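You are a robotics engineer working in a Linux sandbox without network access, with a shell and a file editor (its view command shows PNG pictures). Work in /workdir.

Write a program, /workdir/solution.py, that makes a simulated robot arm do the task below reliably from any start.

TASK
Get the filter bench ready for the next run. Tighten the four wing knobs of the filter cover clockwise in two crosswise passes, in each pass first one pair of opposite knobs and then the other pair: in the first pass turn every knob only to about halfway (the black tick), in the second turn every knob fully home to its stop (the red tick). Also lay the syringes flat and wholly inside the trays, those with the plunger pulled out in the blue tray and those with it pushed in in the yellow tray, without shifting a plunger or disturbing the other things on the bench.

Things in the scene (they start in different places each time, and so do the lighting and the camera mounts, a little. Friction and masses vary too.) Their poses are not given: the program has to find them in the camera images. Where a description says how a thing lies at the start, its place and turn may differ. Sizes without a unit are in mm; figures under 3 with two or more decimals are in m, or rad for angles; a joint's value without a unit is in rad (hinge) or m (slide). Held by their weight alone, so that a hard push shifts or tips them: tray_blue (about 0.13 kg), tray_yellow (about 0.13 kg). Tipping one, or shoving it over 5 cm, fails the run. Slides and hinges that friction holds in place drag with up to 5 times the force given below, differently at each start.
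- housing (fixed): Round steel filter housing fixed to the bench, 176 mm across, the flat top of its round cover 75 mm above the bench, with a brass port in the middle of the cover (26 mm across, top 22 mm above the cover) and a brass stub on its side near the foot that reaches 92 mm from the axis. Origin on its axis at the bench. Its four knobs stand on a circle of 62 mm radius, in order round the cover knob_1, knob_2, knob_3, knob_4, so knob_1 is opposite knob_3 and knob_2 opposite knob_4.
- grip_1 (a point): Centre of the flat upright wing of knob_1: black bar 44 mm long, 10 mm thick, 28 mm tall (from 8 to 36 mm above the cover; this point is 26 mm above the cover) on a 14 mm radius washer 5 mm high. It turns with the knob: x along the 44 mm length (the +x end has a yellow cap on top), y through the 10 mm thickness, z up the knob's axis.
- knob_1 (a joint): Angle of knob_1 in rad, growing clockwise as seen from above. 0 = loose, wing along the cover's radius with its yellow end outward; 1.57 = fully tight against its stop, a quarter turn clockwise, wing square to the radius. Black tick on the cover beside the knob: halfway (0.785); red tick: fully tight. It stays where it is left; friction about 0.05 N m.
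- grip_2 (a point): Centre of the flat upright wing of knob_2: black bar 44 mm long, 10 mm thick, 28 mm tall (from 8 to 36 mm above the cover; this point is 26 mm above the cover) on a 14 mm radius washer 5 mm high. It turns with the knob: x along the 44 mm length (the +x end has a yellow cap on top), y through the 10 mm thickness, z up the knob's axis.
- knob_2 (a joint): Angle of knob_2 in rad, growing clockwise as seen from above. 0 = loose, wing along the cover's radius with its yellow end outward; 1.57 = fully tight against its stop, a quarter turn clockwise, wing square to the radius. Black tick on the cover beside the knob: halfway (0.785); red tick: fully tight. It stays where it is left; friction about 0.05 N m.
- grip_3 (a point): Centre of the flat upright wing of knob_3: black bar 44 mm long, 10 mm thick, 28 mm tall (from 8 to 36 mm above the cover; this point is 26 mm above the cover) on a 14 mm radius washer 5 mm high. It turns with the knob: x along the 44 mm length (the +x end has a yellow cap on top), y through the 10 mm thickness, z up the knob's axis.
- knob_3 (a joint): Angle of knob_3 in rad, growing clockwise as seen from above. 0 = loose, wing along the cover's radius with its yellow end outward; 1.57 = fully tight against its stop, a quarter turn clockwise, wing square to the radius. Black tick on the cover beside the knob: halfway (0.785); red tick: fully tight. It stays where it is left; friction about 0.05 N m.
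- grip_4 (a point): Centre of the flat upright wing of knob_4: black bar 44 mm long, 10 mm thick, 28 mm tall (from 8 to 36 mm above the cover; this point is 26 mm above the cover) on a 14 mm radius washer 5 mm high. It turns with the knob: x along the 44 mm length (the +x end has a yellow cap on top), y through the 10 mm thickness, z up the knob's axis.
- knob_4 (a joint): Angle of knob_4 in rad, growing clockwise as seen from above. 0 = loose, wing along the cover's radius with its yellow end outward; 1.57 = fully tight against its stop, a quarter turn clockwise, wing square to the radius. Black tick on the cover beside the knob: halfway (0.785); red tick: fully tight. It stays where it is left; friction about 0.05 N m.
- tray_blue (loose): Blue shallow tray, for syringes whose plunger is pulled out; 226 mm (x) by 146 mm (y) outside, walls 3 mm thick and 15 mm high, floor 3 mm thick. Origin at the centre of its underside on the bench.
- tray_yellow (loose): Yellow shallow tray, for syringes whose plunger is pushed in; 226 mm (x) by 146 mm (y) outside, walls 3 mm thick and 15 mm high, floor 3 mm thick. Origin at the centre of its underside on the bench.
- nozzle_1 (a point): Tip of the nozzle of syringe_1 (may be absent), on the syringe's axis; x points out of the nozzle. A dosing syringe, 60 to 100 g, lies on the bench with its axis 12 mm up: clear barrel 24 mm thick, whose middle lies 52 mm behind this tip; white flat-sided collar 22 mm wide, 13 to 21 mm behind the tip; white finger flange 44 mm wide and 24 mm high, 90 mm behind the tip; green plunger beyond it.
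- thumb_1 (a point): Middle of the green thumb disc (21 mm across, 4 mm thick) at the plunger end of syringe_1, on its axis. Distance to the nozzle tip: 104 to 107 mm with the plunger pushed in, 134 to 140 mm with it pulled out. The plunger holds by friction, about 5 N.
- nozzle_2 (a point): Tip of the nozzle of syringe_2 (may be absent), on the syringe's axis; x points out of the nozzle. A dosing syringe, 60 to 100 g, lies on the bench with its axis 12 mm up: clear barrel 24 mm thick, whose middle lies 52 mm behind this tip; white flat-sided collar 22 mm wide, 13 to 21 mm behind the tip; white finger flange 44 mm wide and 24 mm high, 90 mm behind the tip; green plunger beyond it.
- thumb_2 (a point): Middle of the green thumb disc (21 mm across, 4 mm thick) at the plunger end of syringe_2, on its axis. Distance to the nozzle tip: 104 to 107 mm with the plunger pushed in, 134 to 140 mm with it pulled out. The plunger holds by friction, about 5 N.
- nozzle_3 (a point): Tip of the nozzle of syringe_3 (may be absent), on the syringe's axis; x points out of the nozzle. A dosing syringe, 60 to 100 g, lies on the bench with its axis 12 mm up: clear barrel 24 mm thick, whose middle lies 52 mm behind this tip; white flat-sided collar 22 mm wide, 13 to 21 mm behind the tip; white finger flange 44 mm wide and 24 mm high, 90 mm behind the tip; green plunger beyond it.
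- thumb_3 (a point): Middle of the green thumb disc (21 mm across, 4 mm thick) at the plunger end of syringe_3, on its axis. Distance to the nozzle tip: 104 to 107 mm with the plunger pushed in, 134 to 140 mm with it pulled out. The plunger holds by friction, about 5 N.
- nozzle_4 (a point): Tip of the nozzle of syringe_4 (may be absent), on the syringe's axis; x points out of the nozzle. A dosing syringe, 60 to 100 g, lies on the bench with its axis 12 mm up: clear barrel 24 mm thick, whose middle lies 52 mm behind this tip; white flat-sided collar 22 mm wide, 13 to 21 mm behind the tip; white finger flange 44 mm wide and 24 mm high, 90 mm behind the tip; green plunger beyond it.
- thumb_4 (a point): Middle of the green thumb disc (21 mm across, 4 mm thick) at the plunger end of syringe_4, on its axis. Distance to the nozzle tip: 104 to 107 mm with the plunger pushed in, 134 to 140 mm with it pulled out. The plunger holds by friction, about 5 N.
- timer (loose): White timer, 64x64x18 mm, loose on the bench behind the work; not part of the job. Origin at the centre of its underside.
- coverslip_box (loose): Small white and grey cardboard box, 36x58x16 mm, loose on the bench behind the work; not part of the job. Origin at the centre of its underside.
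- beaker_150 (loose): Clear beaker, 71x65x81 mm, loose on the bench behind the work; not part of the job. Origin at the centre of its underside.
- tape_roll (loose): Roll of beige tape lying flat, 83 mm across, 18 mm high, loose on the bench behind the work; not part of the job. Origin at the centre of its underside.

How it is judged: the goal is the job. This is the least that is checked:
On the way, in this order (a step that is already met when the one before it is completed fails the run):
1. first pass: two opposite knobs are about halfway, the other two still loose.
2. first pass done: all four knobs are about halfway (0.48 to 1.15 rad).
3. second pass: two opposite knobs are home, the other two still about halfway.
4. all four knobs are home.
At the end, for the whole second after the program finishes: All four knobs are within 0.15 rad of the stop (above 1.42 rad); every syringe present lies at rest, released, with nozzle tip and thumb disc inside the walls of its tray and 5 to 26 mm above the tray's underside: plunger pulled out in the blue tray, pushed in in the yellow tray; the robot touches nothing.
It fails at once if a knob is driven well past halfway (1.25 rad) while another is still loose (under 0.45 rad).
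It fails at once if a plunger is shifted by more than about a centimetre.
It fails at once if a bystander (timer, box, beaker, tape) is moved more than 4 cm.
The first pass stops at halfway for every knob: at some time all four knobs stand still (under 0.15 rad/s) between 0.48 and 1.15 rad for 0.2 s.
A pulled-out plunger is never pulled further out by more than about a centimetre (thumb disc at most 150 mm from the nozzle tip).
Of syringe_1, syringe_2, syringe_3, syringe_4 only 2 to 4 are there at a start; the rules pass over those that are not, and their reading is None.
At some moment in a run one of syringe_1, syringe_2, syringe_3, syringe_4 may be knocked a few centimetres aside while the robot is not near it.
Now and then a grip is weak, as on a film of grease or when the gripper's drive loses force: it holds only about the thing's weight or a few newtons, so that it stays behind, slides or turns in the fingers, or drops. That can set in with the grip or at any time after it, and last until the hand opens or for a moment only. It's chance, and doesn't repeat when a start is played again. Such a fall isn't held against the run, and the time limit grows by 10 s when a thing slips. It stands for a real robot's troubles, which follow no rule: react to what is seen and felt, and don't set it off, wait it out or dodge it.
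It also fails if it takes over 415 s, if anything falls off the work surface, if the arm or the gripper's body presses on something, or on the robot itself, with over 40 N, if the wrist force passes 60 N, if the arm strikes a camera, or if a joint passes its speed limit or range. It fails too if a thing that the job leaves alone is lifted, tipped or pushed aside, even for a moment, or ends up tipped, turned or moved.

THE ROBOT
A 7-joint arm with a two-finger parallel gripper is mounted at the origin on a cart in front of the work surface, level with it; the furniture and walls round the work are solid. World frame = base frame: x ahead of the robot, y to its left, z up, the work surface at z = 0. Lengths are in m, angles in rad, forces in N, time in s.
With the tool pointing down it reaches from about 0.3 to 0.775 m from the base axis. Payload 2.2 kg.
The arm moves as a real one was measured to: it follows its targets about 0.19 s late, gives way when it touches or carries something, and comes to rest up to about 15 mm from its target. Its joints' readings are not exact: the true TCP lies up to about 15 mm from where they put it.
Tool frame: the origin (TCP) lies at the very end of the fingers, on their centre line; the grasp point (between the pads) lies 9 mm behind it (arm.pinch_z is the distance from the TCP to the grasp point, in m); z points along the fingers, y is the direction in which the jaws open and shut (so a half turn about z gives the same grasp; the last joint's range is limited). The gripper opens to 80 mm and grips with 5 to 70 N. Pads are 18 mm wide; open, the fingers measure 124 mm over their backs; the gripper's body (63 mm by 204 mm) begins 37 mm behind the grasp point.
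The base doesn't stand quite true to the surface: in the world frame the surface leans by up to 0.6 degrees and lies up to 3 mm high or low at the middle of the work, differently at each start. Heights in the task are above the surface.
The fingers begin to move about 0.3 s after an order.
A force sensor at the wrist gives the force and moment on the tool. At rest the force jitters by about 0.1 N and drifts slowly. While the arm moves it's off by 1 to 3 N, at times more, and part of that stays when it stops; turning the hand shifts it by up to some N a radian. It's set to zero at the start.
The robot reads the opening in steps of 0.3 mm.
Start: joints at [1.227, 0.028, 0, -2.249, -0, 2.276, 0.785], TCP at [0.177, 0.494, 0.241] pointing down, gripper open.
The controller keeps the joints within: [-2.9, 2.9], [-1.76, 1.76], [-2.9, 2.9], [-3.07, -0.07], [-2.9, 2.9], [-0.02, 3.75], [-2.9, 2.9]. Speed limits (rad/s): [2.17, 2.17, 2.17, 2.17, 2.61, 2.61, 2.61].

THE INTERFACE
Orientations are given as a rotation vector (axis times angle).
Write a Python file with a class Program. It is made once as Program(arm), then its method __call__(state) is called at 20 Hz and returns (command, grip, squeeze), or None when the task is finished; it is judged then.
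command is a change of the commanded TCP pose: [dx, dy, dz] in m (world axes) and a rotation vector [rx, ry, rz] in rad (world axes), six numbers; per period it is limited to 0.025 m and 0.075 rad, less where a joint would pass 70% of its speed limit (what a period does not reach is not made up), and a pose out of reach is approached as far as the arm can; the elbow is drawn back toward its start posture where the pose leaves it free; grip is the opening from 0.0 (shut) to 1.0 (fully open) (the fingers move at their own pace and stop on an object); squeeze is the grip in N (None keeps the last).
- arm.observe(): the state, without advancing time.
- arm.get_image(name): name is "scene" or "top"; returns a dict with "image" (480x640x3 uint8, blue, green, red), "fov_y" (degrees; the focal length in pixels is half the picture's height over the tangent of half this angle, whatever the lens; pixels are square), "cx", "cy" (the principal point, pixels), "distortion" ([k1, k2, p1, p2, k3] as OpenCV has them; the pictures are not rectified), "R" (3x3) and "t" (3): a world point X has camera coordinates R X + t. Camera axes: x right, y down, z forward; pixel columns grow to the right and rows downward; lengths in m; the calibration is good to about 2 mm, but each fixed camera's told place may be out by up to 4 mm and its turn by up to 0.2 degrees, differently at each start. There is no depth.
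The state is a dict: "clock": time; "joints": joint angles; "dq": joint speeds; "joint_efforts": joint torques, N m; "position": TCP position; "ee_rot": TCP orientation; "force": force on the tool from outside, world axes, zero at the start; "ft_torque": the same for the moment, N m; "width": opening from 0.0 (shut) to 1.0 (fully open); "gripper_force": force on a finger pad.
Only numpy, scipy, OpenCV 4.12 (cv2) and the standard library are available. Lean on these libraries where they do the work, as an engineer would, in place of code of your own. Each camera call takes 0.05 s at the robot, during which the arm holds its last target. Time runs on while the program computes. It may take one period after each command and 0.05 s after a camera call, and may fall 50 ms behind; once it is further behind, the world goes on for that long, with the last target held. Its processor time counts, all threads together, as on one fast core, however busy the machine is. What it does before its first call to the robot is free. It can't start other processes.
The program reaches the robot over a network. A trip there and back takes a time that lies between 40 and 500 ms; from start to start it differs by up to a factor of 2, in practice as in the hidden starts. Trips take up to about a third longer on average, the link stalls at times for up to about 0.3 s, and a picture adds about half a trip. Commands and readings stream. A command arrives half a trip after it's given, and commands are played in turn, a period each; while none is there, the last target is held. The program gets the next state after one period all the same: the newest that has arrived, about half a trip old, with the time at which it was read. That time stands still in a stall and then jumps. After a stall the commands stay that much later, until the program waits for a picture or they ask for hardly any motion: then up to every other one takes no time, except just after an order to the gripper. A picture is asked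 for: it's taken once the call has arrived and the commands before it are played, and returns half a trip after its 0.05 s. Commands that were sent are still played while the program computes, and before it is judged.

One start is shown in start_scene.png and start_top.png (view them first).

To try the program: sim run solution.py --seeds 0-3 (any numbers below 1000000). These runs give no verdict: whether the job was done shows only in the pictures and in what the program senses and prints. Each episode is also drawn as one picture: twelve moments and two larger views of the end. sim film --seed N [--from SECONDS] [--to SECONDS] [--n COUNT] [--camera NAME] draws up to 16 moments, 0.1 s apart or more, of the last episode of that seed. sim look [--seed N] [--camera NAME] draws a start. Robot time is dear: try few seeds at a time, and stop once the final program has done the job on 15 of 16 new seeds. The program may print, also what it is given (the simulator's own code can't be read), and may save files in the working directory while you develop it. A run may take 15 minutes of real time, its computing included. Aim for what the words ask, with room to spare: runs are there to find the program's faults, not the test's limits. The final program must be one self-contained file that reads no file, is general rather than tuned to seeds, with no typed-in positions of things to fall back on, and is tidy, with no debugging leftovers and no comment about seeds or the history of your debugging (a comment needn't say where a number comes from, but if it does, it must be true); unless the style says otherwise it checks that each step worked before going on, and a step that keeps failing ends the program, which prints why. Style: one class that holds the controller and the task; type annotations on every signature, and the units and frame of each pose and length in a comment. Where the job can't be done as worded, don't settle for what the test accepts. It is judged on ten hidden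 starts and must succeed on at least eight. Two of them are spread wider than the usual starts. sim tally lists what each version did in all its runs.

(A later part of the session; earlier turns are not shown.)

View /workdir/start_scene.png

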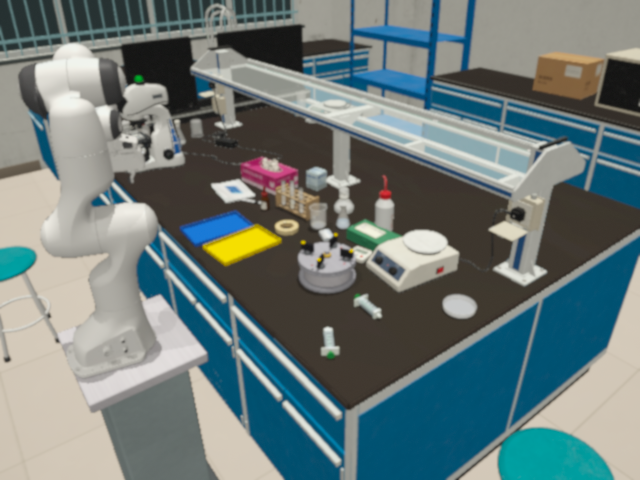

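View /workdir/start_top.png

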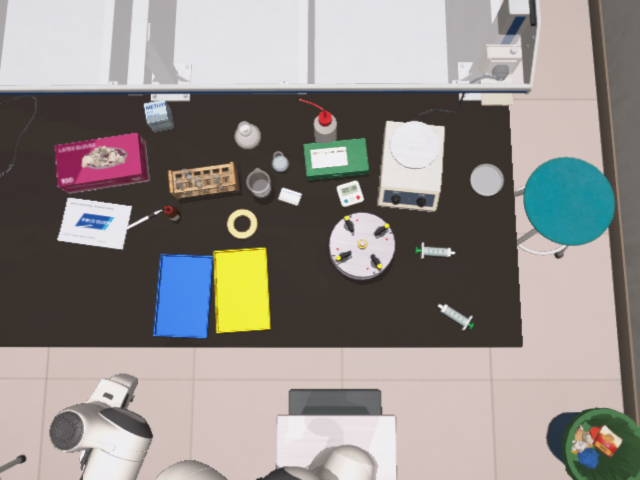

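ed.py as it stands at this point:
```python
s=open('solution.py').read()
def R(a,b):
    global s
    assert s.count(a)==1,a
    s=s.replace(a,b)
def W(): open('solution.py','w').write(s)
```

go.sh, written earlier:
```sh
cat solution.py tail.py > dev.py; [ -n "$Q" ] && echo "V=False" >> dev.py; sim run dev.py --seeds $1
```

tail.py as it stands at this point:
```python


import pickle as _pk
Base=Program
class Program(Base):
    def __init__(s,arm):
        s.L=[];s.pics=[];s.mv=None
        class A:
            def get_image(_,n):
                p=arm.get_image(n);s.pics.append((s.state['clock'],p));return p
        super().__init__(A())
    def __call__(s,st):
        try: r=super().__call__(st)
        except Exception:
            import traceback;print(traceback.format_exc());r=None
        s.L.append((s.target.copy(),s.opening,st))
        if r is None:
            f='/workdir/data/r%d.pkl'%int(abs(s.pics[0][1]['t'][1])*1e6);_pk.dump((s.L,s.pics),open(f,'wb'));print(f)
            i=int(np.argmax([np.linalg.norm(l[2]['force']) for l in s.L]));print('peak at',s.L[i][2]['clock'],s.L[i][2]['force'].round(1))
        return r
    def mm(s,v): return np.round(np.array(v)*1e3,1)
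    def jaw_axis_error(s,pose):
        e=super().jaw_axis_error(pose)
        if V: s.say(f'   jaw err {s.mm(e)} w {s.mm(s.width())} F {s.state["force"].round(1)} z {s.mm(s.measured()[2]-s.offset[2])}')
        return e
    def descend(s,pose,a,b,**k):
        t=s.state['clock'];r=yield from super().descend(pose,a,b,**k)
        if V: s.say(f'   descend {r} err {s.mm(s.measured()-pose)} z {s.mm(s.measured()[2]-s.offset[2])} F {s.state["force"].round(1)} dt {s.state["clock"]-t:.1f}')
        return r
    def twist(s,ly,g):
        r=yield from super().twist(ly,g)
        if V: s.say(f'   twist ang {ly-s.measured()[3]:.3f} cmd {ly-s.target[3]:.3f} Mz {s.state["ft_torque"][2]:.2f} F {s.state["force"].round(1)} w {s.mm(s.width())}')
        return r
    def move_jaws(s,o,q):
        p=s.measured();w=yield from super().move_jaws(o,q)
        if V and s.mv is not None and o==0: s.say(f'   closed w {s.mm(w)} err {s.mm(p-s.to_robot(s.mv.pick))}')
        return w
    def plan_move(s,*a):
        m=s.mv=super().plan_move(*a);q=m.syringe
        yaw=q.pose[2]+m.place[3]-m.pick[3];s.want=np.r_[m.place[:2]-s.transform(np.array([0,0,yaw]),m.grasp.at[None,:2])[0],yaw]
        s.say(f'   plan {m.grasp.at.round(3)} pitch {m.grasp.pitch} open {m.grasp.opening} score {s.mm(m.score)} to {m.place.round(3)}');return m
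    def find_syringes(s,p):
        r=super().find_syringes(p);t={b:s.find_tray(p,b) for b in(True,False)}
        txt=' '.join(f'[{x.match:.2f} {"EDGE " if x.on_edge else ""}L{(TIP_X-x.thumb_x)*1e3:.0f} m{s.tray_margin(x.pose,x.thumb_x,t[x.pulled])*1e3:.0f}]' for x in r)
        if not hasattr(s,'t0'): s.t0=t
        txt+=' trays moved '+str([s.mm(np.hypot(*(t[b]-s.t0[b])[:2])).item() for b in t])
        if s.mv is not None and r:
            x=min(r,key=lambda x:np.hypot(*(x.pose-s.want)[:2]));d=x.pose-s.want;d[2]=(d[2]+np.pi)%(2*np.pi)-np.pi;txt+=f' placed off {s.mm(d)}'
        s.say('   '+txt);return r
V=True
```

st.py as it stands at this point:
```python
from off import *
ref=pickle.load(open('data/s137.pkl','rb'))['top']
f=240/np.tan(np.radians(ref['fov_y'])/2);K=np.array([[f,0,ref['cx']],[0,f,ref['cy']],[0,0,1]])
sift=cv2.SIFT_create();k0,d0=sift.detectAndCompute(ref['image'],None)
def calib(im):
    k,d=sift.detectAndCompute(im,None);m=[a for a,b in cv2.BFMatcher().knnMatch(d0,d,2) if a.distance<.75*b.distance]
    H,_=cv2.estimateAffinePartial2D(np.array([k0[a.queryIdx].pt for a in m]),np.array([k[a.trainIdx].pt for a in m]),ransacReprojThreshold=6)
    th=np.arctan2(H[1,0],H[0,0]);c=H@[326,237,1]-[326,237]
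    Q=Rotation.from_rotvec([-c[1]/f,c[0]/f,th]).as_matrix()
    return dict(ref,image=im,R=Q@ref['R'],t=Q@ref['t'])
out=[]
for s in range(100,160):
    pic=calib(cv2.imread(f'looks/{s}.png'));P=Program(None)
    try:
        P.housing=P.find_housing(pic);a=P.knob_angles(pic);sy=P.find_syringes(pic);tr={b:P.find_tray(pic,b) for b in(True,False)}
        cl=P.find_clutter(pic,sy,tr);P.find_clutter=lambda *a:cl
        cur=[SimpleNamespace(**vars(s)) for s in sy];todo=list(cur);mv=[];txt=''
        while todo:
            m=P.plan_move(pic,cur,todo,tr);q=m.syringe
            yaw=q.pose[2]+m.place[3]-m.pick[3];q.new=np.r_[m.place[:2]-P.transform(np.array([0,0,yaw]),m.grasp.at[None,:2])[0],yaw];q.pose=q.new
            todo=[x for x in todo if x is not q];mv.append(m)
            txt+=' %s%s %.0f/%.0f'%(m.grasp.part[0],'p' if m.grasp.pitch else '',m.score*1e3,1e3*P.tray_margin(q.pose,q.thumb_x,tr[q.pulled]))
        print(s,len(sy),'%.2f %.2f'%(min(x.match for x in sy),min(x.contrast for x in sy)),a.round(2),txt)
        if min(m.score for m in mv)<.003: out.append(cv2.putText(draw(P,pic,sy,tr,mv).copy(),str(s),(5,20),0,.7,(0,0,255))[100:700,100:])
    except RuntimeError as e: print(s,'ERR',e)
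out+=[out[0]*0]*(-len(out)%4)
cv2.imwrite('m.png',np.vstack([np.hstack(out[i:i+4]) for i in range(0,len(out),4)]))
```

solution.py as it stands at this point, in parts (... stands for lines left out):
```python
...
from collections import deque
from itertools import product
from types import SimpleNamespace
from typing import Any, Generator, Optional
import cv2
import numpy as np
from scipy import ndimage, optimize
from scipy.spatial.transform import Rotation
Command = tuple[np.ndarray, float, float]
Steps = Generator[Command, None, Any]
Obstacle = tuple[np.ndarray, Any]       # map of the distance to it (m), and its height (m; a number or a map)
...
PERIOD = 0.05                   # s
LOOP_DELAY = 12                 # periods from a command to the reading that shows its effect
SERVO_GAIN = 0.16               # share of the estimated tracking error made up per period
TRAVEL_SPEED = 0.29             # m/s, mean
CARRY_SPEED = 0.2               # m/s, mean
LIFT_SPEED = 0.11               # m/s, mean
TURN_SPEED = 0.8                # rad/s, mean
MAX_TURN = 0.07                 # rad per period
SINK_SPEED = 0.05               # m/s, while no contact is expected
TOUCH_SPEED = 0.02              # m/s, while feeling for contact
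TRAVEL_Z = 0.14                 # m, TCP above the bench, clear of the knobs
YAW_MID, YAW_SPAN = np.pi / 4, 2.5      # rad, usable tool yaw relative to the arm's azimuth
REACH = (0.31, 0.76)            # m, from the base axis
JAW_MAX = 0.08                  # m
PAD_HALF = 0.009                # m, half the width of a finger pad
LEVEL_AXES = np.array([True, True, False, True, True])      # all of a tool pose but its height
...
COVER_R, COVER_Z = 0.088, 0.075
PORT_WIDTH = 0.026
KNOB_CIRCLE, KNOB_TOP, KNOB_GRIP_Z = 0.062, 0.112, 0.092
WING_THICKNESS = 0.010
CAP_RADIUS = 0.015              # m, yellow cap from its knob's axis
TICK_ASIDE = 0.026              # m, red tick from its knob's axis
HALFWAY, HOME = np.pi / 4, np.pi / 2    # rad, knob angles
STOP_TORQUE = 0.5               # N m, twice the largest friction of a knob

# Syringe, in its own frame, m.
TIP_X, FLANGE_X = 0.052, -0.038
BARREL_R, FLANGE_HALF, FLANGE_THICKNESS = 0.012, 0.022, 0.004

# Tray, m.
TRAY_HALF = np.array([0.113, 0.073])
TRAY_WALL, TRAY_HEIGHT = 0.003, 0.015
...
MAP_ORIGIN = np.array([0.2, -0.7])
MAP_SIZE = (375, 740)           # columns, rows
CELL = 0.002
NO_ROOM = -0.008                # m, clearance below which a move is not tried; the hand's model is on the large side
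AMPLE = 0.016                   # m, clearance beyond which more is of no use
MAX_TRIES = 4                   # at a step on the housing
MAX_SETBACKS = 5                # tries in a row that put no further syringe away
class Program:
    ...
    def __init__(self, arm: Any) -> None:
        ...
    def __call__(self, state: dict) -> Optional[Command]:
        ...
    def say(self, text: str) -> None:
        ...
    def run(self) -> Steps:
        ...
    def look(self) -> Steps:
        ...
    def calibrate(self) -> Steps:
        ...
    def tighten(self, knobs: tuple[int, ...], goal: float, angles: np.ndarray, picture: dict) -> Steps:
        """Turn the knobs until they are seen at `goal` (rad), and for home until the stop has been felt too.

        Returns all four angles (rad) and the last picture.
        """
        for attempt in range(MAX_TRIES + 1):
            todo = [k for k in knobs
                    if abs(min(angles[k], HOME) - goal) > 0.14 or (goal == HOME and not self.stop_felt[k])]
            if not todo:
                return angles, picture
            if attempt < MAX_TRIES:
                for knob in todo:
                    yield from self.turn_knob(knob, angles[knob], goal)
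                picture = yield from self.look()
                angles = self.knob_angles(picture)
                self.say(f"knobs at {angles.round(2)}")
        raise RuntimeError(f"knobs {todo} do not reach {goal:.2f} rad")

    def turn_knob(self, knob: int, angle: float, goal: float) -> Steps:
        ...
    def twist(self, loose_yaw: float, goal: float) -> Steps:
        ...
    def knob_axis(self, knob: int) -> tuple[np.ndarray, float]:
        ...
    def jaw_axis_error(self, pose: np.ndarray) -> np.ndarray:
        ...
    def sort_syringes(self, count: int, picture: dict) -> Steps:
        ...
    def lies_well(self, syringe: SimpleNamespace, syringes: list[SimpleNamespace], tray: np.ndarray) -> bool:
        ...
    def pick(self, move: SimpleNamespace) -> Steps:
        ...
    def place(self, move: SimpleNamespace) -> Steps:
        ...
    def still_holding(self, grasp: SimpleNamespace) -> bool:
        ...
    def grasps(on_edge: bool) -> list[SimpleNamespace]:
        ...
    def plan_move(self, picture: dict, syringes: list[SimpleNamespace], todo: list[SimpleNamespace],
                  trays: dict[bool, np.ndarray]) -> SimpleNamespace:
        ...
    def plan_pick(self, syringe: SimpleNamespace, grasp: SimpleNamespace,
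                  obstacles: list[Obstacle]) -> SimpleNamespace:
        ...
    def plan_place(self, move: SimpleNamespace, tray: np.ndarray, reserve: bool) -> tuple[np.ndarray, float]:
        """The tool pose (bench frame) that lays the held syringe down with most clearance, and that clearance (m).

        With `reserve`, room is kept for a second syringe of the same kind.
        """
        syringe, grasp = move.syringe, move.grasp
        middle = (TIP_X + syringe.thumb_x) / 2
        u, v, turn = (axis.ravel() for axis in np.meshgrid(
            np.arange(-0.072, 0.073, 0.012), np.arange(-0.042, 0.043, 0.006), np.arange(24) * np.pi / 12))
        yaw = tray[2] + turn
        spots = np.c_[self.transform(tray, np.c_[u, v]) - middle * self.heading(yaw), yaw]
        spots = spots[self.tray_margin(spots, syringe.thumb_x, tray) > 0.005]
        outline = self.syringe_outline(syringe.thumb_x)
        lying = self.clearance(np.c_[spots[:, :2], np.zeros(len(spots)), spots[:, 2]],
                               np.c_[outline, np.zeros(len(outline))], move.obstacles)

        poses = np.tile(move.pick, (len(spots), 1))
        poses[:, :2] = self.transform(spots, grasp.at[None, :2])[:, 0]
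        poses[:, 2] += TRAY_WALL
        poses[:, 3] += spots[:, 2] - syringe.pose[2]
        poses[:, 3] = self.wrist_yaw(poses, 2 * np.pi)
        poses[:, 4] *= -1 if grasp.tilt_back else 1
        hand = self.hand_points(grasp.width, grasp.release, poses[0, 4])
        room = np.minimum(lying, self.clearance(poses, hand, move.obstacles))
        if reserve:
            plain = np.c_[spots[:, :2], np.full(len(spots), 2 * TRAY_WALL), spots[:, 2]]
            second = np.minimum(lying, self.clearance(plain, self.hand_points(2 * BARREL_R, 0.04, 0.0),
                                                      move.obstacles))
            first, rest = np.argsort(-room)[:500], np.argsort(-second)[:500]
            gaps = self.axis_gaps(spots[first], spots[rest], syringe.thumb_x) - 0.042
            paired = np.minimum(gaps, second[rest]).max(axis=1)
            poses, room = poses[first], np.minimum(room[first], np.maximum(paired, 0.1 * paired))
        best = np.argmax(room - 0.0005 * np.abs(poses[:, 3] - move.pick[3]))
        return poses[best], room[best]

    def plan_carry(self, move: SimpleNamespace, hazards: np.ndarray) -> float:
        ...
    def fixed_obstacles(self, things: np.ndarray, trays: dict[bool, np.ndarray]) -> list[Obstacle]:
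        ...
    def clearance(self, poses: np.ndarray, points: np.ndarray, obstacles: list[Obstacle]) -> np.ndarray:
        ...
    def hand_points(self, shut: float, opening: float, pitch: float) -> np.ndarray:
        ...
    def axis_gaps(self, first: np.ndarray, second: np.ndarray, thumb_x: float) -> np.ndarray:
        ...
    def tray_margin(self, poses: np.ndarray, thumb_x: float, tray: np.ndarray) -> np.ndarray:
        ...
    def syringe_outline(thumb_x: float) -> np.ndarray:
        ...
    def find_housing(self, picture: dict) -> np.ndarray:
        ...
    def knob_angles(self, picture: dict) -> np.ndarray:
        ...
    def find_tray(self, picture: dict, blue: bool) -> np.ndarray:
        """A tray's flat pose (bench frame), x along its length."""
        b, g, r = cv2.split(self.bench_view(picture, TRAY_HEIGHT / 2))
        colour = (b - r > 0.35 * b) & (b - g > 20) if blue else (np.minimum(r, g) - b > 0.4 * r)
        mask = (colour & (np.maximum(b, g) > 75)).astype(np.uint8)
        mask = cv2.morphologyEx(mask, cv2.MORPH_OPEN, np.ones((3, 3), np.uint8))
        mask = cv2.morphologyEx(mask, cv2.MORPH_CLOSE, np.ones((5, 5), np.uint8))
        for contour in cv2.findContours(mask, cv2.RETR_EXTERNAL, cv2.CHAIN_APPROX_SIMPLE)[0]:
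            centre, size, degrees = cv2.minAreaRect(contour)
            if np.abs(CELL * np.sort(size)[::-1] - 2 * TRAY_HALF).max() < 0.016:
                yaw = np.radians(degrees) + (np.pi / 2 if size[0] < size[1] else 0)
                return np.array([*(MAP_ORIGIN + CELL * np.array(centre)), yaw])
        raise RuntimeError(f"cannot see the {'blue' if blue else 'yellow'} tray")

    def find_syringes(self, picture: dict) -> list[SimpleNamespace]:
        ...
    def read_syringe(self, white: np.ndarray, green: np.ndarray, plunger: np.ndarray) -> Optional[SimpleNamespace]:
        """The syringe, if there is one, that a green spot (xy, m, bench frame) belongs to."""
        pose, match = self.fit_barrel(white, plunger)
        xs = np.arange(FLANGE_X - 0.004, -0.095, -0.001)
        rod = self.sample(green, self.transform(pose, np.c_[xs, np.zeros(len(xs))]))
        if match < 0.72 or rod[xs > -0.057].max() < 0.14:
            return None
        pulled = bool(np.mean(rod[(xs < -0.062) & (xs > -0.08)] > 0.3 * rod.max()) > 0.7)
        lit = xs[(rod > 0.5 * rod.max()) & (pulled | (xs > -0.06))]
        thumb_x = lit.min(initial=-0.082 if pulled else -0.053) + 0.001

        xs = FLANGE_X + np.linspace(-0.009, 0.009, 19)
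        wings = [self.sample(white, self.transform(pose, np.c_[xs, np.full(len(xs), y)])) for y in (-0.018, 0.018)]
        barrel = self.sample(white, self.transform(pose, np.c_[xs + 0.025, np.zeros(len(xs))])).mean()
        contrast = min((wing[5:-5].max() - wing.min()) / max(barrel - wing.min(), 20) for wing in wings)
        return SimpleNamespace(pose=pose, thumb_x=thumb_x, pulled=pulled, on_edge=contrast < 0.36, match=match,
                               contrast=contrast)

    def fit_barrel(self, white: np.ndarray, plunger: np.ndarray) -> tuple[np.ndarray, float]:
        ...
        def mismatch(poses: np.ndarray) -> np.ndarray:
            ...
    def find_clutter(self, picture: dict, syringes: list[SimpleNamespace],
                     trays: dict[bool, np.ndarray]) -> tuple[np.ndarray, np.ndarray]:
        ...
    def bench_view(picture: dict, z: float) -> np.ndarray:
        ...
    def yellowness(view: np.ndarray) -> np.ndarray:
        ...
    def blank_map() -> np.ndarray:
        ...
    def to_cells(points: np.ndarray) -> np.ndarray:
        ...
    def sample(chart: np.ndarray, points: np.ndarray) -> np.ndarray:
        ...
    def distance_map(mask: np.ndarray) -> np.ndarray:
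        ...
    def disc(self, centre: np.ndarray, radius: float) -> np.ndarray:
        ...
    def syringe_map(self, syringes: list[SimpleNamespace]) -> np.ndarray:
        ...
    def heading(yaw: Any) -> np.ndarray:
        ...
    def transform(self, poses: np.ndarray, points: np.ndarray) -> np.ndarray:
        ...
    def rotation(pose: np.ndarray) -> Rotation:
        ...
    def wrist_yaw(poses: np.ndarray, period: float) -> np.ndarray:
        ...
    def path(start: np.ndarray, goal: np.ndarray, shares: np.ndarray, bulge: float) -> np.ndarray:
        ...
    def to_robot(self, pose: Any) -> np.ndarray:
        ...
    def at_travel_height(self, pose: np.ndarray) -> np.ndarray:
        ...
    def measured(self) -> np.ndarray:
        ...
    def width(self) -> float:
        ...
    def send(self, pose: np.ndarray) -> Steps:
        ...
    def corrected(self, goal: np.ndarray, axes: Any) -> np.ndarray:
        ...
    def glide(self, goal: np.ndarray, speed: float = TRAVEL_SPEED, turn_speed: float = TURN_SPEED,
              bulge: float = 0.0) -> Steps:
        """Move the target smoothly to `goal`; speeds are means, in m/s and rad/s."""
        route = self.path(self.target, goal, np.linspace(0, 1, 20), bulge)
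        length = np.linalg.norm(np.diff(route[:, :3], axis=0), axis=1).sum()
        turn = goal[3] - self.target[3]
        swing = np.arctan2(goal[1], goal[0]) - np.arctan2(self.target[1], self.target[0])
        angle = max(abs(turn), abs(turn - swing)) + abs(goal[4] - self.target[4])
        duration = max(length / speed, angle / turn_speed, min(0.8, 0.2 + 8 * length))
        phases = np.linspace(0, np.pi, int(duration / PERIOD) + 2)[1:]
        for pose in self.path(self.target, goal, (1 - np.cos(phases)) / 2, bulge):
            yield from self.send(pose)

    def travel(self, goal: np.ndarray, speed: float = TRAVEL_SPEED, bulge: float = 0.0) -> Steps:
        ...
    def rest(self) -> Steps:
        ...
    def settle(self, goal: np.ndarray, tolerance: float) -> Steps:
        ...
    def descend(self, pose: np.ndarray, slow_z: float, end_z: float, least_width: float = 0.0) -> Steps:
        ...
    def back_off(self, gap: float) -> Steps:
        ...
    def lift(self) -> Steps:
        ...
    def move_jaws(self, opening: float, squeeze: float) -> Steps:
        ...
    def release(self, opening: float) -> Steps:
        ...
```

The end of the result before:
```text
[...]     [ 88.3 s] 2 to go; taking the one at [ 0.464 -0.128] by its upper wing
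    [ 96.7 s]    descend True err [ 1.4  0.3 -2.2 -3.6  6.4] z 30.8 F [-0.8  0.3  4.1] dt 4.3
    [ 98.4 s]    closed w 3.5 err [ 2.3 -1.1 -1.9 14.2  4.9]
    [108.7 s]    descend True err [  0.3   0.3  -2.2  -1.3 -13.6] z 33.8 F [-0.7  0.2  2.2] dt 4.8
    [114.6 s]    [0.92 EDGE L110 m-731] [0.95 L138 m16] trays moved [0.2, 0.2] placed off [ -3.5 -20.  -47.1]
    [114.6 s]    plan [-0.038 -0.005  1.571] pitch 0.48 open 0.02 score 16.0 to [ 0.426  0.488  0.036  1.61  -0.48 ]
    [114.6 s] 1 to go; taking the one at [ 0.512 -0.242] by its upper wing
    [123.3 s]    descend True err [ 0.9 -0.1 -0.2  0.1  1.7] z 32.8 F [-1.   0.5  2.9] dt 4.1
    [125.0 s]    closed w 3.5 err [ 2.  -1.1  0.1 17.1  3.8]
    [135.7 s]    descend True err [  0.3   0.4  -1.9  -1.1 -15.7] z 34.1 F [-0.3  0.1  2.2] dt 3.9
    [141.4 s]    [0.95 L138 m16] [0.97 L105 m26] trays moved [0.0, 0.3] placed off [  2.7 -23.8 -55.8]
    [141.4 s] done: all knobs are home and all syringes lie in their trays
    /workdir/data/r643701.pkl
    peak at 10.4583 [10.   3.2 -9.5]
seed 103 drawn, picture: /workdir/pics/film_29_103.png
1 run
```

```bash
cd /workdir; python3 - <<'E'
import pickle,numpy as np
L,_=pickle.load(open('data/r643701.pkl','rb'));lim=np.array([2.17]*4+[2.61]*3)
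print([(round(l[2]['clock'],1),int(np.argmax(abs(l[2]['dq'])/lim))) for l in L if (abs(l[2]['dq'])/lim).max()>.6][::3])
from ed import *
R('''on_edge=contrast < 0.36, match=match,
                               contrast=contrast)''','on_edge=contrast < 0.36)')
R('''        spots = spots[self.tray_margin(spots, syringe.thumb_x, tray) > 0.005]
''','''        margins = self.tray_margin(spots, syringe.thumb_x, tray) - PLACING_ERROR
        spots, margins = spots[margins > 0], margins[margins > 0]
''')
R('''np.c_[outline, np.zeros(len(outline))], move.obstacles)

''','''np.c_[outline, np.zeros(len(outline))], move.obstacles)
        lying = np.minimum(lying, margins)

        mirror = -1 if grasp.tilt_back else 1
''')
R("self.transform(spots, grasp.at[None, :2])[:, 0]","self.transform(spots, grasp.at[None, :2] * [1, mirror])[:, 0]")
R("poses[:, 4] *= -1 if grasp.tilt_back else 1","poses[:, 4] *= mirror")
R("AMPLE = ","PLACING_ERROR = 0.005           # m, allowed for at a tray's walls on top of the clearance\nAMPLE = ")
W()
E
sed -i 's/{x.match:.2f} //' tail.py; sed -i "s/'%.2f %.2f'%(min(x.match for x in sy),min(x.contrast for x in sy))/sum(x.on_edge for x in sy)/" st.py; python3 st.py | sed 's/\[.*\]//' | paste - - ; Q=1 bash go.sh 200-203 | grep -v plan
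```

```text
[(31.1, 6), (31.3, 6), (31.4, 6), (45.3, 4), (45.5, 4), (45.6, 4), (90.6, 6), (90.7, 6)]
100 3 0   b 16/38 b 16/24 f 6/23	101 2 0   b 16/38 b 16/39
102 2 0   b 16/38 b 16/32	103 2 0   b 16/29 b 16/42
104 4 0   b 15/17 b 16/23 b 16/20 f 6/16	105 4 0   b 16/17 b 16/17 b 16/23 f 6/21
106 2 0   b 16/24 b 16/48	107 3 0   b 16/38 b 16/23 b 16/19
108 3 0   b 16/43 b 15/17 bp 12/16	109 3 0   b 16/22 b 16/20 bp 6/35
110 2 0   b 16/37 b 16/41	111 4 0   b 15/17 b 16/23 b 13/17 b 16/20
112 4 0   b 16/17 b 16/22 b 15/20 bp 12/15	113 3 0   b 15/17 b 14/16 b 16/39
114 3 0   b 16/17 b 16/17 b 16/43	115 4 0   b 16/17 b 16/20 b 15/17 b 15/17
116 2 0   b 16/38 f 6/42	117 4 0   b 16/17 b 16/22 b 16/20 f 5/24
118 2 0   b 16/22 f 6/23	119 3 0   b 14/20 bp 7/26 f 6/14
120 2 0   b 16/22 b 16/21	121 4 0   b 16/17 b 16/23 b 12/19 f 6/23
122 2 0   b 16/30 b 16/39	123 4 0   b 16/23 b 15/17 bp 13/20 bp 10/14
124 2 0   b 16/36 b 16/43	125 2 0   b 16/37 b 15/32
126 3 0   b 16/17 b 16/44 bp 10/19	127 4 0   b 16/17 b 15/16 b 16/22 b 16/20
128 2 0   b 15/16 b 15/16	129 3 0   b 16/39 b 16/23 bp 13/21
130 2 0   b 16/41 f 6/30	131 3 0   b 16/39 b 16/23 b 14/21
132 2 0   b 16/28 b 16/44	133 3 0   b 16/38 b 16/23 f 5/15
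134 4 0   b 15/17 b 16/22 f 6/18 f 6/23	135 2 0   b 16/17 b 15/17
136 3 0   b 16/22 b 16/38 b 16/21	137 4 0   b 15/16 b 16/23 f 6/20 f -5/21
138 4 0   b 15/16 b 16/17 b 16/23 f 6/23	139 2 0   b 16/36 b 16/32
140 3 0   b 16/35 b 16/22 f 6/22	141 2 0   b 15/42 bp 10/26
142 4 0   b 15/16 b 16/22 b 14/17 b 16/20	143 2 0   b 16/42 f 5/39
144 2 0   b 16/44 b 15/37	145 3 0   b 16/23 b 15/40 b 16/20
146 2 0   b 16/39 b 16/33	147 4 0   b 15/16 b 16/17 b 16/22 b 16/19
148 2 0   bp 9/39 f 4/42	149 4 0   b 15/17 b 15/18 b 16/23 b 16/18
150 2 0   b 16/36 b 16/39	151 4 0   b 13/16 b 16/23 f 6/19 f 1/20
152 3 0   b 16/39 b 16/23 b 15/21	153 2 0   b 16/23 b 16/20
154 4 0   b 15/17 b 15/17 b 16/23 f 6/21	155 4 0   b 16/17 b 16/22 b 16/21 bp 11/17
156 2 0   b 16/39 b 13/39	157 4 0   b 15/17 b 15/17 b 13/23 b 7/20
158 4 0   b 16/17 b 15/17 b 16/23 bp 10/25	159 4 0   b 16/23 b 16/19 b 11/18 b 14/17
seed 200: ran (246.97 s, 2.93 s of it while the program computed)
  peaks (forces smoothed over 0.04 s; joint_speed as a share of its limit): {'wrist_N': 14.71, 'joint_speed': 0.47}
  printed:
    [  0.0 s]    [L143 m-423] [L140 m-358] [L110 m-640] [L109 m-681] trays moved [0.0, 0.0]
    [  0.0 s] housing at [ 0.513 -0.037  0.402], knobs at [0.05 0.16 0.11 0.03], 4 syringes
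    [ 24.7 s] robot minus camera: [ 6.3 -1.5  4.9] mm
    [ 48.2 s] knobs at [0.78 0.16 0.73 0.03]
    [ 73.0 s] knobs at [0.78 0.86 0.73 0.7 ]
    [ 99.3 s] knobs at [1.63 0.86 1.53 0.7 ]
    [126.1 s] knobs at [1.63 1.67 1.53 1.54]
    [126.1 s]    [L143 m-423] [L140 m-359] [L110 m-640] [L109 m-681] trays moved [0.2, 0.1]
    [126.1 s] 4 to go; taking the one at [ 0.415 -0.29 ] by its barrel
    [156.6 s]    [L140 m-358] [L140 m17] [L110 m-640] [L109 m-681] trays moved [0.0, 0.0] placed off [ -1.6  -0.4 -13.7]
    [156.6 s] 3 to go; taking the one at [ 0.52  -0.393] by its barrel
    [186.1 s]    [L140 m-358] [L140 m17] [L110 m-640] [L106 m20] trays moved [0.0, 0.0] placed off [ -4.4  -3.6 -23.3]
    [186.1 s] 2 to go; taking the one at [ 0.597 -0.339] by its barrel
    [215.5 s]    [L140 m-358] [L140 m17] [L106 m20] [L107 m19] trays moved [0.0, 0.0] placed off [ -2.5  -3.2 -17.2]
    [215.5 s] 1 to go; taking the one at [ 0.612 -0.189] by its barrel
    [244.9 s]    [L140 m17] [L137 m18] [L106 m20] [L107 m19] trays moved [0.0, 0.0] placed off [  0.2  -1.  -11.3]
    [244.9 s] done: all knobs are home and all syringes lie in their trays
    /workdir/data/r643475.pkl
    peak at 106.9667 [-12.7   5.8  10.4]
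seed 201: ran (252.05 s, 2.72 s of it while the program computed)
  peaks (forces smoothed over 0.04 s; joint_speed as a share of its limit): {'wrist_N': 14.6, 'joint_speed': 0.48}
  printed:
    [  0.0 s]    [L140 m-664] [L137 m-499] [L108 m-723] [L108 m-611] trays moved [0.0, 0.0]
    [  0.0 s] housing at [0.546 0.083 0.725], knobs at [ 0.02  0.22  0.16 -0.  ], 4 syringes
    [ 26.2 s] robot minus camera: [ 5.2 -7.   2.3] mm
    [ 49.3 s] knobs at [ 0.86  0.22  0.75 -0.  ]
    [ 74.7 s] knobs at [0.86 0.87 0.75 0.78]
    [102.4 s] knobs at [1.69 0.87 1.51 0.78]
    [128.9 s] knobs at [1.69 1.64 1.51 1.57]
    [128.9 s]    [L140 m-664] [L137 m-499] [L108 m-723] [L108 m-634] trays moved [0.0, 0.0]
    [128.9 s] 4 to go; taking the one at [ 0.492 -0.378] by its barrel
    [160.2 s]    [L137 m-499] [L108 m-723] [L137 m15] [L108 m-634] trays moved [0.0, 0.0] placed off [  0.5  -1.5 -21.4]
    [160.2 s] 3 to go; taking the one at [ 0.512 -0.262] by its barrel
    [190.7 s]    [L137 m-499] [L137 m15] [L108 m-634] [L106 m21] trays moved [0.0, 0.0] placed off [ 0.2 -1.9 -4.5]
    [190.7 s] 2 to go; taking the one at [ 0.417 -0.21 ] by its barrel
    [220.5 s]    [L137 m15] [L135 m17] [L108 m-634] [L106 m21] trays moved [0.0, 0.0] placed off [ -0.2   0.1 -18.6]
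    [220.5 s] 1 to go; taking the one at [ 0.575 -0.163] by its barrel
    [249.9 s]    [L137 m15] [L135 m17] [L106 m22] [L105 m20] trays moved [0.0, 0.4] placed off [-0.5 -1.1 -1.2]
    [249.9 s] done: all knobs are home and all syringes lie in their trays
    /workdir/data/r647930.pkl
    peak at 200.4667 [-8.9  5.1 17.5]
seed 202: ran (222.16 s, 1.85 s of it while the program computed)
  peaks (forces smoothed over 0.04 s; joint_speed as a share of its limit): {'wrist_N': 11.82, 'joint_speed': 0.49}
  printed:
    [  0.0 s]    [L142 m-631] [L138 m-872] [L110 m-504] trays moved [0.0, 0.0]
    [  0.0 s] housing at [ 0.501 -0.057  1.119], knobs at [ 0.12 -0.    0.13  0.16], 3 syringes
    [ 24.8 s] robot minus camera: [ 1.  -4.2  2.7] mm
    [ 47.7 s] knobs at [ 0.77 -0.    0.79  0.16]
    [ 76.5 s] knobs at [0.77 0.83 0.79 0.75]
    [103.2 s] knobs at [1.6  0.82 1.57 0.75]
    [129.3 s] knobs at [1.6  1.63 1.57 1.52]
    [129.3 s]    [L142 m-602] [L138 m-872] [L110 m-504] trays moved [0.1, 0.1]
    [129.3 s] 3 to go; taking the one at [ 0.598 -0.399] by its barrel
    [160.1 s]    [L142 m-602] [L110 m-504] [L136 m14] trays moved [0.0, 0.0] placed off [ -6.7   2.2 -14.3]
    [160.1 s] 2 to go; taking the one at [ 0.375 -0.378] by its barrel
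    [190.6 s]    [L142 m-602] [L136 m14] [L106 m34] trays moved [0.1, 0.1] placed off [  0.4  -2.  -15.8]
    [190.6 s] 1 to go; taking the one at [ 0.594 -0.161] by its flange
    [220.1 s]    [L139 m9] [L136 m14] [L106 m34] trays moved [0.1, 0.0] placed off [ -1.1  -4.4 -56.7]
    [220.1 s] done: all knobs are home and all syringes lie in their trays
    /workdir/data/r633734.pkl
    peak at 121.0833 [-8.4 -2.4 16. ]
seed 203: ran (236.23 s, 2.27 s of it while the program computed)
  peaks (forces smoothed over 0.04 s; joint_speed as a share of its limit): {'wrist_N': 15.8, 'joint_speed': 0.5}
  printed:
    [  0.0 s]    [L141 m-647] [L110 m-652] [L108 m-554] trays moved [0.0, 0.0]
    [  0.0 s] housing at [0.503 0.088 0.739], knobs at [0.14 0.18 0.15 0.06], 3 syringes
    [ 25.4 s] robot minus camera: [ 6.8 -9.5  5.9] mm
    [ 47.8 s] knobs at [0.81 0.18 0.76 0.06]
    [ 71.9 s] knobs at [0.81 0.81 0.76 0.76]
    [ 98.0 s] knobs at [1.59 0.81 1.55 0.76]
    [124.6 s] knobs at [1.59 1.62 1.55 1.56]
    [124.6 s]    [L141 m-647] [L110 m-657] [L108 m-554] trays moved [0.0, 0.1]
    [124.6 s] 3 to go; taking the one at [ 0.525 -0.389] by its barrel
    [139.8 s] the syringe has slipped out of the fingers
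    [144.4 s]    [L141 m-644] [L110 m-657] [L108 m-554] trays moved [0.2, 0.1] placed off [  61.9 -394.  2005.4]
    [144.4 s] 3 to go; taking the one at [ 0.526 -0.384] by its barrel
    [174.4 s]    [L137 m35] [L110 m-657] [L108 m-554] trays moved [0.1, 0.1] placed off [ -6.3   1.1 -27.2]
    [174.4 s] 2 to go; taking the one at [ 0.376 -0.181] by its barrel
    [203.9 s]    [L137 m35] [L108 m-554] [L108 m23] trays moved [0.2, 0.1] placed off [  0.3  -0.2 -16.6]
    [203.9 s] 1 to go; taking the one at [ 0.581 -0.094] by its barrel
    [234.2 s]    [L137 m35] [L109 m23] [L105 m22] trays moved [0.1, 0.1] placed off [  1.3   2.5 -11.3]
    [234.2 s] done: all knobs are home and all syringes lie in their trays
    /workdir/data/r623590.pkl
    peak at 55.3667 [-15.9  -6.9  16.2]
seed 200 drawn, picture: /workdir/pics/film_33_200.png
seed 201 drawn, picture: /workdir/pics/film_33_201.png
seed 202 drawn, picture: /workdir/pics/film_33_202.png
seed 203 drawn, picture: /workdir/pics/film_33_203.png
4 run
```

```bash
cd /workdir; python3 - <<'E'
from ed import *
import ed
a=ed.s.index('        colour = (b - r > 0.35');b=ed.s.index('        raise RuntimeError(f"cannot see the {')
R(ed.s[a:b],'''        purity = (b - r) * (b - g > 20) / (b + 1) if blue else (np.minimum(r, g) - b) / (r + 1)
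        for least in (0.35, 0.5, 0.65):         # a stricter limit parts the tray from paler things beside it
            mask = ((purity > least) & (np.maximum(b, g) > 75)).astype(np.uint8)
            mask = cv2.morphologyEx(mask, cv2.MORPH_OPEN, np.ones((3, 3), np.uint8))
            mask = cv2.morphologyEx(mask, cv2.MORPH_CLOSE, np.ones((5, 5), np.uint8))
            for contour in cv2.findContours(mask, cv2.RETR_EXTERNAL, cv2.CHAIN_APPROX_SIMPLE)[0]:
                centre, size, degrees = cv2.minAreaRect(contour)
                if np.abs(CELL * np.sort(size)[::-1] - 2 * TRAY_HALF).max() < 0.014:
                    yaw = np.radians(degrees) + (np.pi / 2 if size[0] < size[1] else 0)
                    return np.array([*(MAP_ORIGIN + CELL * np.array(centre)), yaw])
''')
R("- goal) > 0.14 or","- goal) > SEEN_TOLERANCE or")
R("STOP_TORQUE =","SEEN_TOLERANCE = 0.18           # rad; the camera reads a knob to about 0.1 rad\nSTOP_TORQUE =")
R("+ abs(goal[4] - self.target[4])","+ 2 * abs(goal[4] - self.target[4])")
W()
E
for s in $(seq 1000 1119); do p=$(sim look --seed $s --camera top | awk '{print $2}'); mv $p looks/$s.png; done
sed -i 's/range(100,160)/range(1000,1120)/' st.py; python3 st.py | sed 's/\[.*\]//' | paste - - -
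```

View /workdir/m.png

```text
1000 2 0   b 16/17 f 6/24	1001 2 0   b 16/18 b 7/17	1002 4 0   b 15/17 b 15/17 b 16/23 f 6/24
1003 3 0   b 13/39 bp 11/23 f 5/23	1004 3 0   b 16/17 b 15/48 b 6/17	1005 2 0   b 16/30 b 16/41
1006 3 0   b 16/17 b 16/32 bp 10/18	1007 3 0   b 16/35 b 16/23 b 16/21	1008 2 0   b 16/22 b 14/21
1009 2 0   b 16/39 f 6/42	1010 4 0   b 16/17 b 16/23 b 16/21 f 6/16	1011 2 0   b 16/39 b 16/43
1012 2 0   b 16/38 bp 10/33	1013 ERR no room to grip the syringe at 	1014 2 0   b 16/17 b 15/17
1015 2 0   b 16/32 bp 8/23	1016 4 0   b 16/17 b 15/18 b 15/23 f 5/23	1017 3 0   b 16/38 b 16/23 b 16/20
1018 4 0   b 16/17 b 15/18 b 16/24 b 7/29	1019 3 0   b 16/37 b 16/22 b 16/20	1020 3 0   b 16/17 b 16/42 f 6/15
1021 3 0   b 16/39 b 16/23 b 16/20	1022 4 0   b 16/17 b 16/23 f 6/24 f 2/21	1023 2 0   b 16/25 b 16/42
1024 2 0   b 16/41 b 16/37	1025 4 0   b 15/17 b 15/17 bp 11/22 f 6/23	1026 4 0   b 16/17 b 16/17 b 16/23 b 16/20
1027 3 0   b 16/18 b 14/19 b 16/39	1028 3 0   b 16/39 b 16/24 b 14/29	1029 3 0   b 16/17 bp 7/15 f 5/42
1030 4 0   b 16/24 b 15/18 b 14/17 f 6/23	1031 3 0   b 16/18 b 14/18 b 16/43	1032 3 0   b 16/36 b 16/23 b 15/20
1033 2 0   b 16/37 b 15/43	1034 3 0   b 16/26 b 16/23 bp 10/16	1035 4 0   b 16/23 b 15/17 b 12/17 b 16/21
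1036 2 0   b 16/25 f 6/42	1037 4 0   b 15/16 b 15/16 b 16/23 f 6/23	1038 2 0   b 16/38 b 15/43
1039 3 0   b 16/23 b 16/21 b 16/38	1040 2 0   b 16/36 b 16/42	1041 4 0   b 15/17 b 16/23 b 15/17 b 16/21
1042 4 0   b 16/17 b 16/17 b 16/23 bp 10/29	1043 4 0   b 16/17 b 16/23 b 16/17 bp 12/29	1044 2 0   b 16/38 b 16/44
1045 4 0   b 16/17 b 16/23 b 16/21 b 12/17	1046 2 0   f 6/43 bp 6/37	1047 2 0   b 16/48 b 15/38
1048 3 0   b 16/17 b 15/16 f 6/42	1049 4 0   b 15/16 b 13/17 b 16/22 b 7/20	1050 3 0   b 16/23 bp 13/36 f 4/21
1051 4 0   b 15/22 b 16/17 b 16/21 b 15/18	1052 2 0   b 16/39 b 16/32	1053 2 0   b 16/35 b 16/48
1054 4 0   b 16/18 b 16/23 b 14/15 f 6/21	1055 2 0   b 16/42 bp 12/37	1056 2 0   b 16/38 b 15/45
1057 4 0   b 16/17 b 15/18 b 16/22 b 16/19	1058 3 0   b 16/39 b 16/23 f 5/24	1059 4 0   b 16/18 b 13/23 b 16/20 b 14/16
1060 4 0   b 16/17 b 15/18 b 16/23 b 7/20	1061 2 0   b 16/17 f 6/19	1062 3 0   b 16/35 b 16/23 b 16/20
1063 2 0   b 15/17 b 14/18	1064 4 0   b 16/17 b 16/22 b 16/21 b 12/18	1065 3 0   b 16/23 b 16/20 f 6/39
1066 2 0   b 16/37 f 6/48	1067 2 0   b 16/48 b 15/38	1068 2 0   b 16/17 b 16/17
1069 2 0   b 16/40 b 16/44	1070 3 0   b 16/23 bp 10/40 bp 10/16	1071 4 0   b 15/17 b 15/16 b 16/23 f 6/24
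1072 4 0   b 16/17 b 15/17 b 16/22 b 14/21	1073 4 0   b 16/17 b 15/17 b 16/23 bp 13/17	1074 4 0   b 16/18 b 16/23 b 16/20 bp 5/16
1075 3 0   b 16/40 b 16/23 b 16/20	1076 4 0   b 16/17 b 16/22 b 15/17 b 16/20	1077 4 0   b 16/23 b 16/17 b 15/22 bp 9/24
1078 3 0   b 16/17 b 16/42 bp 10/14	1079 3 0   b 15/17 b 15/42 f 5/18	1080 3 0   b 16/18 b 16/48 b 15/16
1081 2 0   b 16/39 f 6/42	1082 3 0   b 15/16 bp 12/33 bp 7/17	1083 2 0   b 16/39 b 16/42
1084 2 0   b 16/38 b 16/41	1085 3 0   b 16/17 b 15/16 bp 11/33	1086 2 0   b 16/39 bp 7/30
1087 4 0   b 15/17 b 16/23 b 16/20 f 6/16	1088 4 0   b 15/17 b 12/23 f 6/18 f 6/21	1089 3 0   b 16/38 b 13/22 f 6/20
1090 2 0   b 16/39 bp 13/38	1091 4 0   b 16/17 b 15/17 b 16/23 b 16/21	1092 3 0   b 16/17 b 16/39 f 6/24
1093 2 0   b 16/17 b 15/17	1094 4 0   b 16/18 b 16/23 b 16/20 f 6/18	1095 4 0   b 15/22 b 14/17 bp 11/16 b 15/17
1096 2 0   b 16/39 b 7/39	1097 2 0   b 16/39 b 16/39	1098 4 0   b 15/16 b 15/17 b 16/23 b 7/20
1099 3 0   b 16/39 b 16/22 f 5/20	1100 3 0   b 13/18 b 15/17 b 16/41	1101 4 0   b 16/17 b 15/17 b 16/23 f 1/22
1102 3 0   b 16/18 b 16/41 f 6/24	1103 3 0   b 15/17 b 16/41 f 6/23	1104 2 0   b 16/39 b 15/38
1105 2 0   b 16/38 b 16/32	1106 4 0   b 16/17 b 15/16 b 16/22 b 15/19	1107 3 0   b 16/37 bp 12/20 bp 10/24
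1108 4 0   b 15/16 b 16/17 b 16/23 f 5/21	1109 4 0   b 16/17 b 16/23 b 14/24 bp 7/16	1110 2 0   b 16/39 f 6/36
1111 2 0   b 16/37 f 6/42	1112 2 0   b 16/37 b 16/41	1113 3 0   b 16/17 b 15/16 b 16/42
1114 4 0   b 13/17 b 13/18 b 16/22 b 16/21	1115 2 0   b 16/36 b 16/41	1116 4 0   b 16/17 b 16/23 bp 7/16 f 6/24
1117 3 0   b 16/37 b 16/23 b 15/21	1118 2 0   b 16/39 b 16/26	1119 3 0   b 16/39 b 16/22 b 16/21
```

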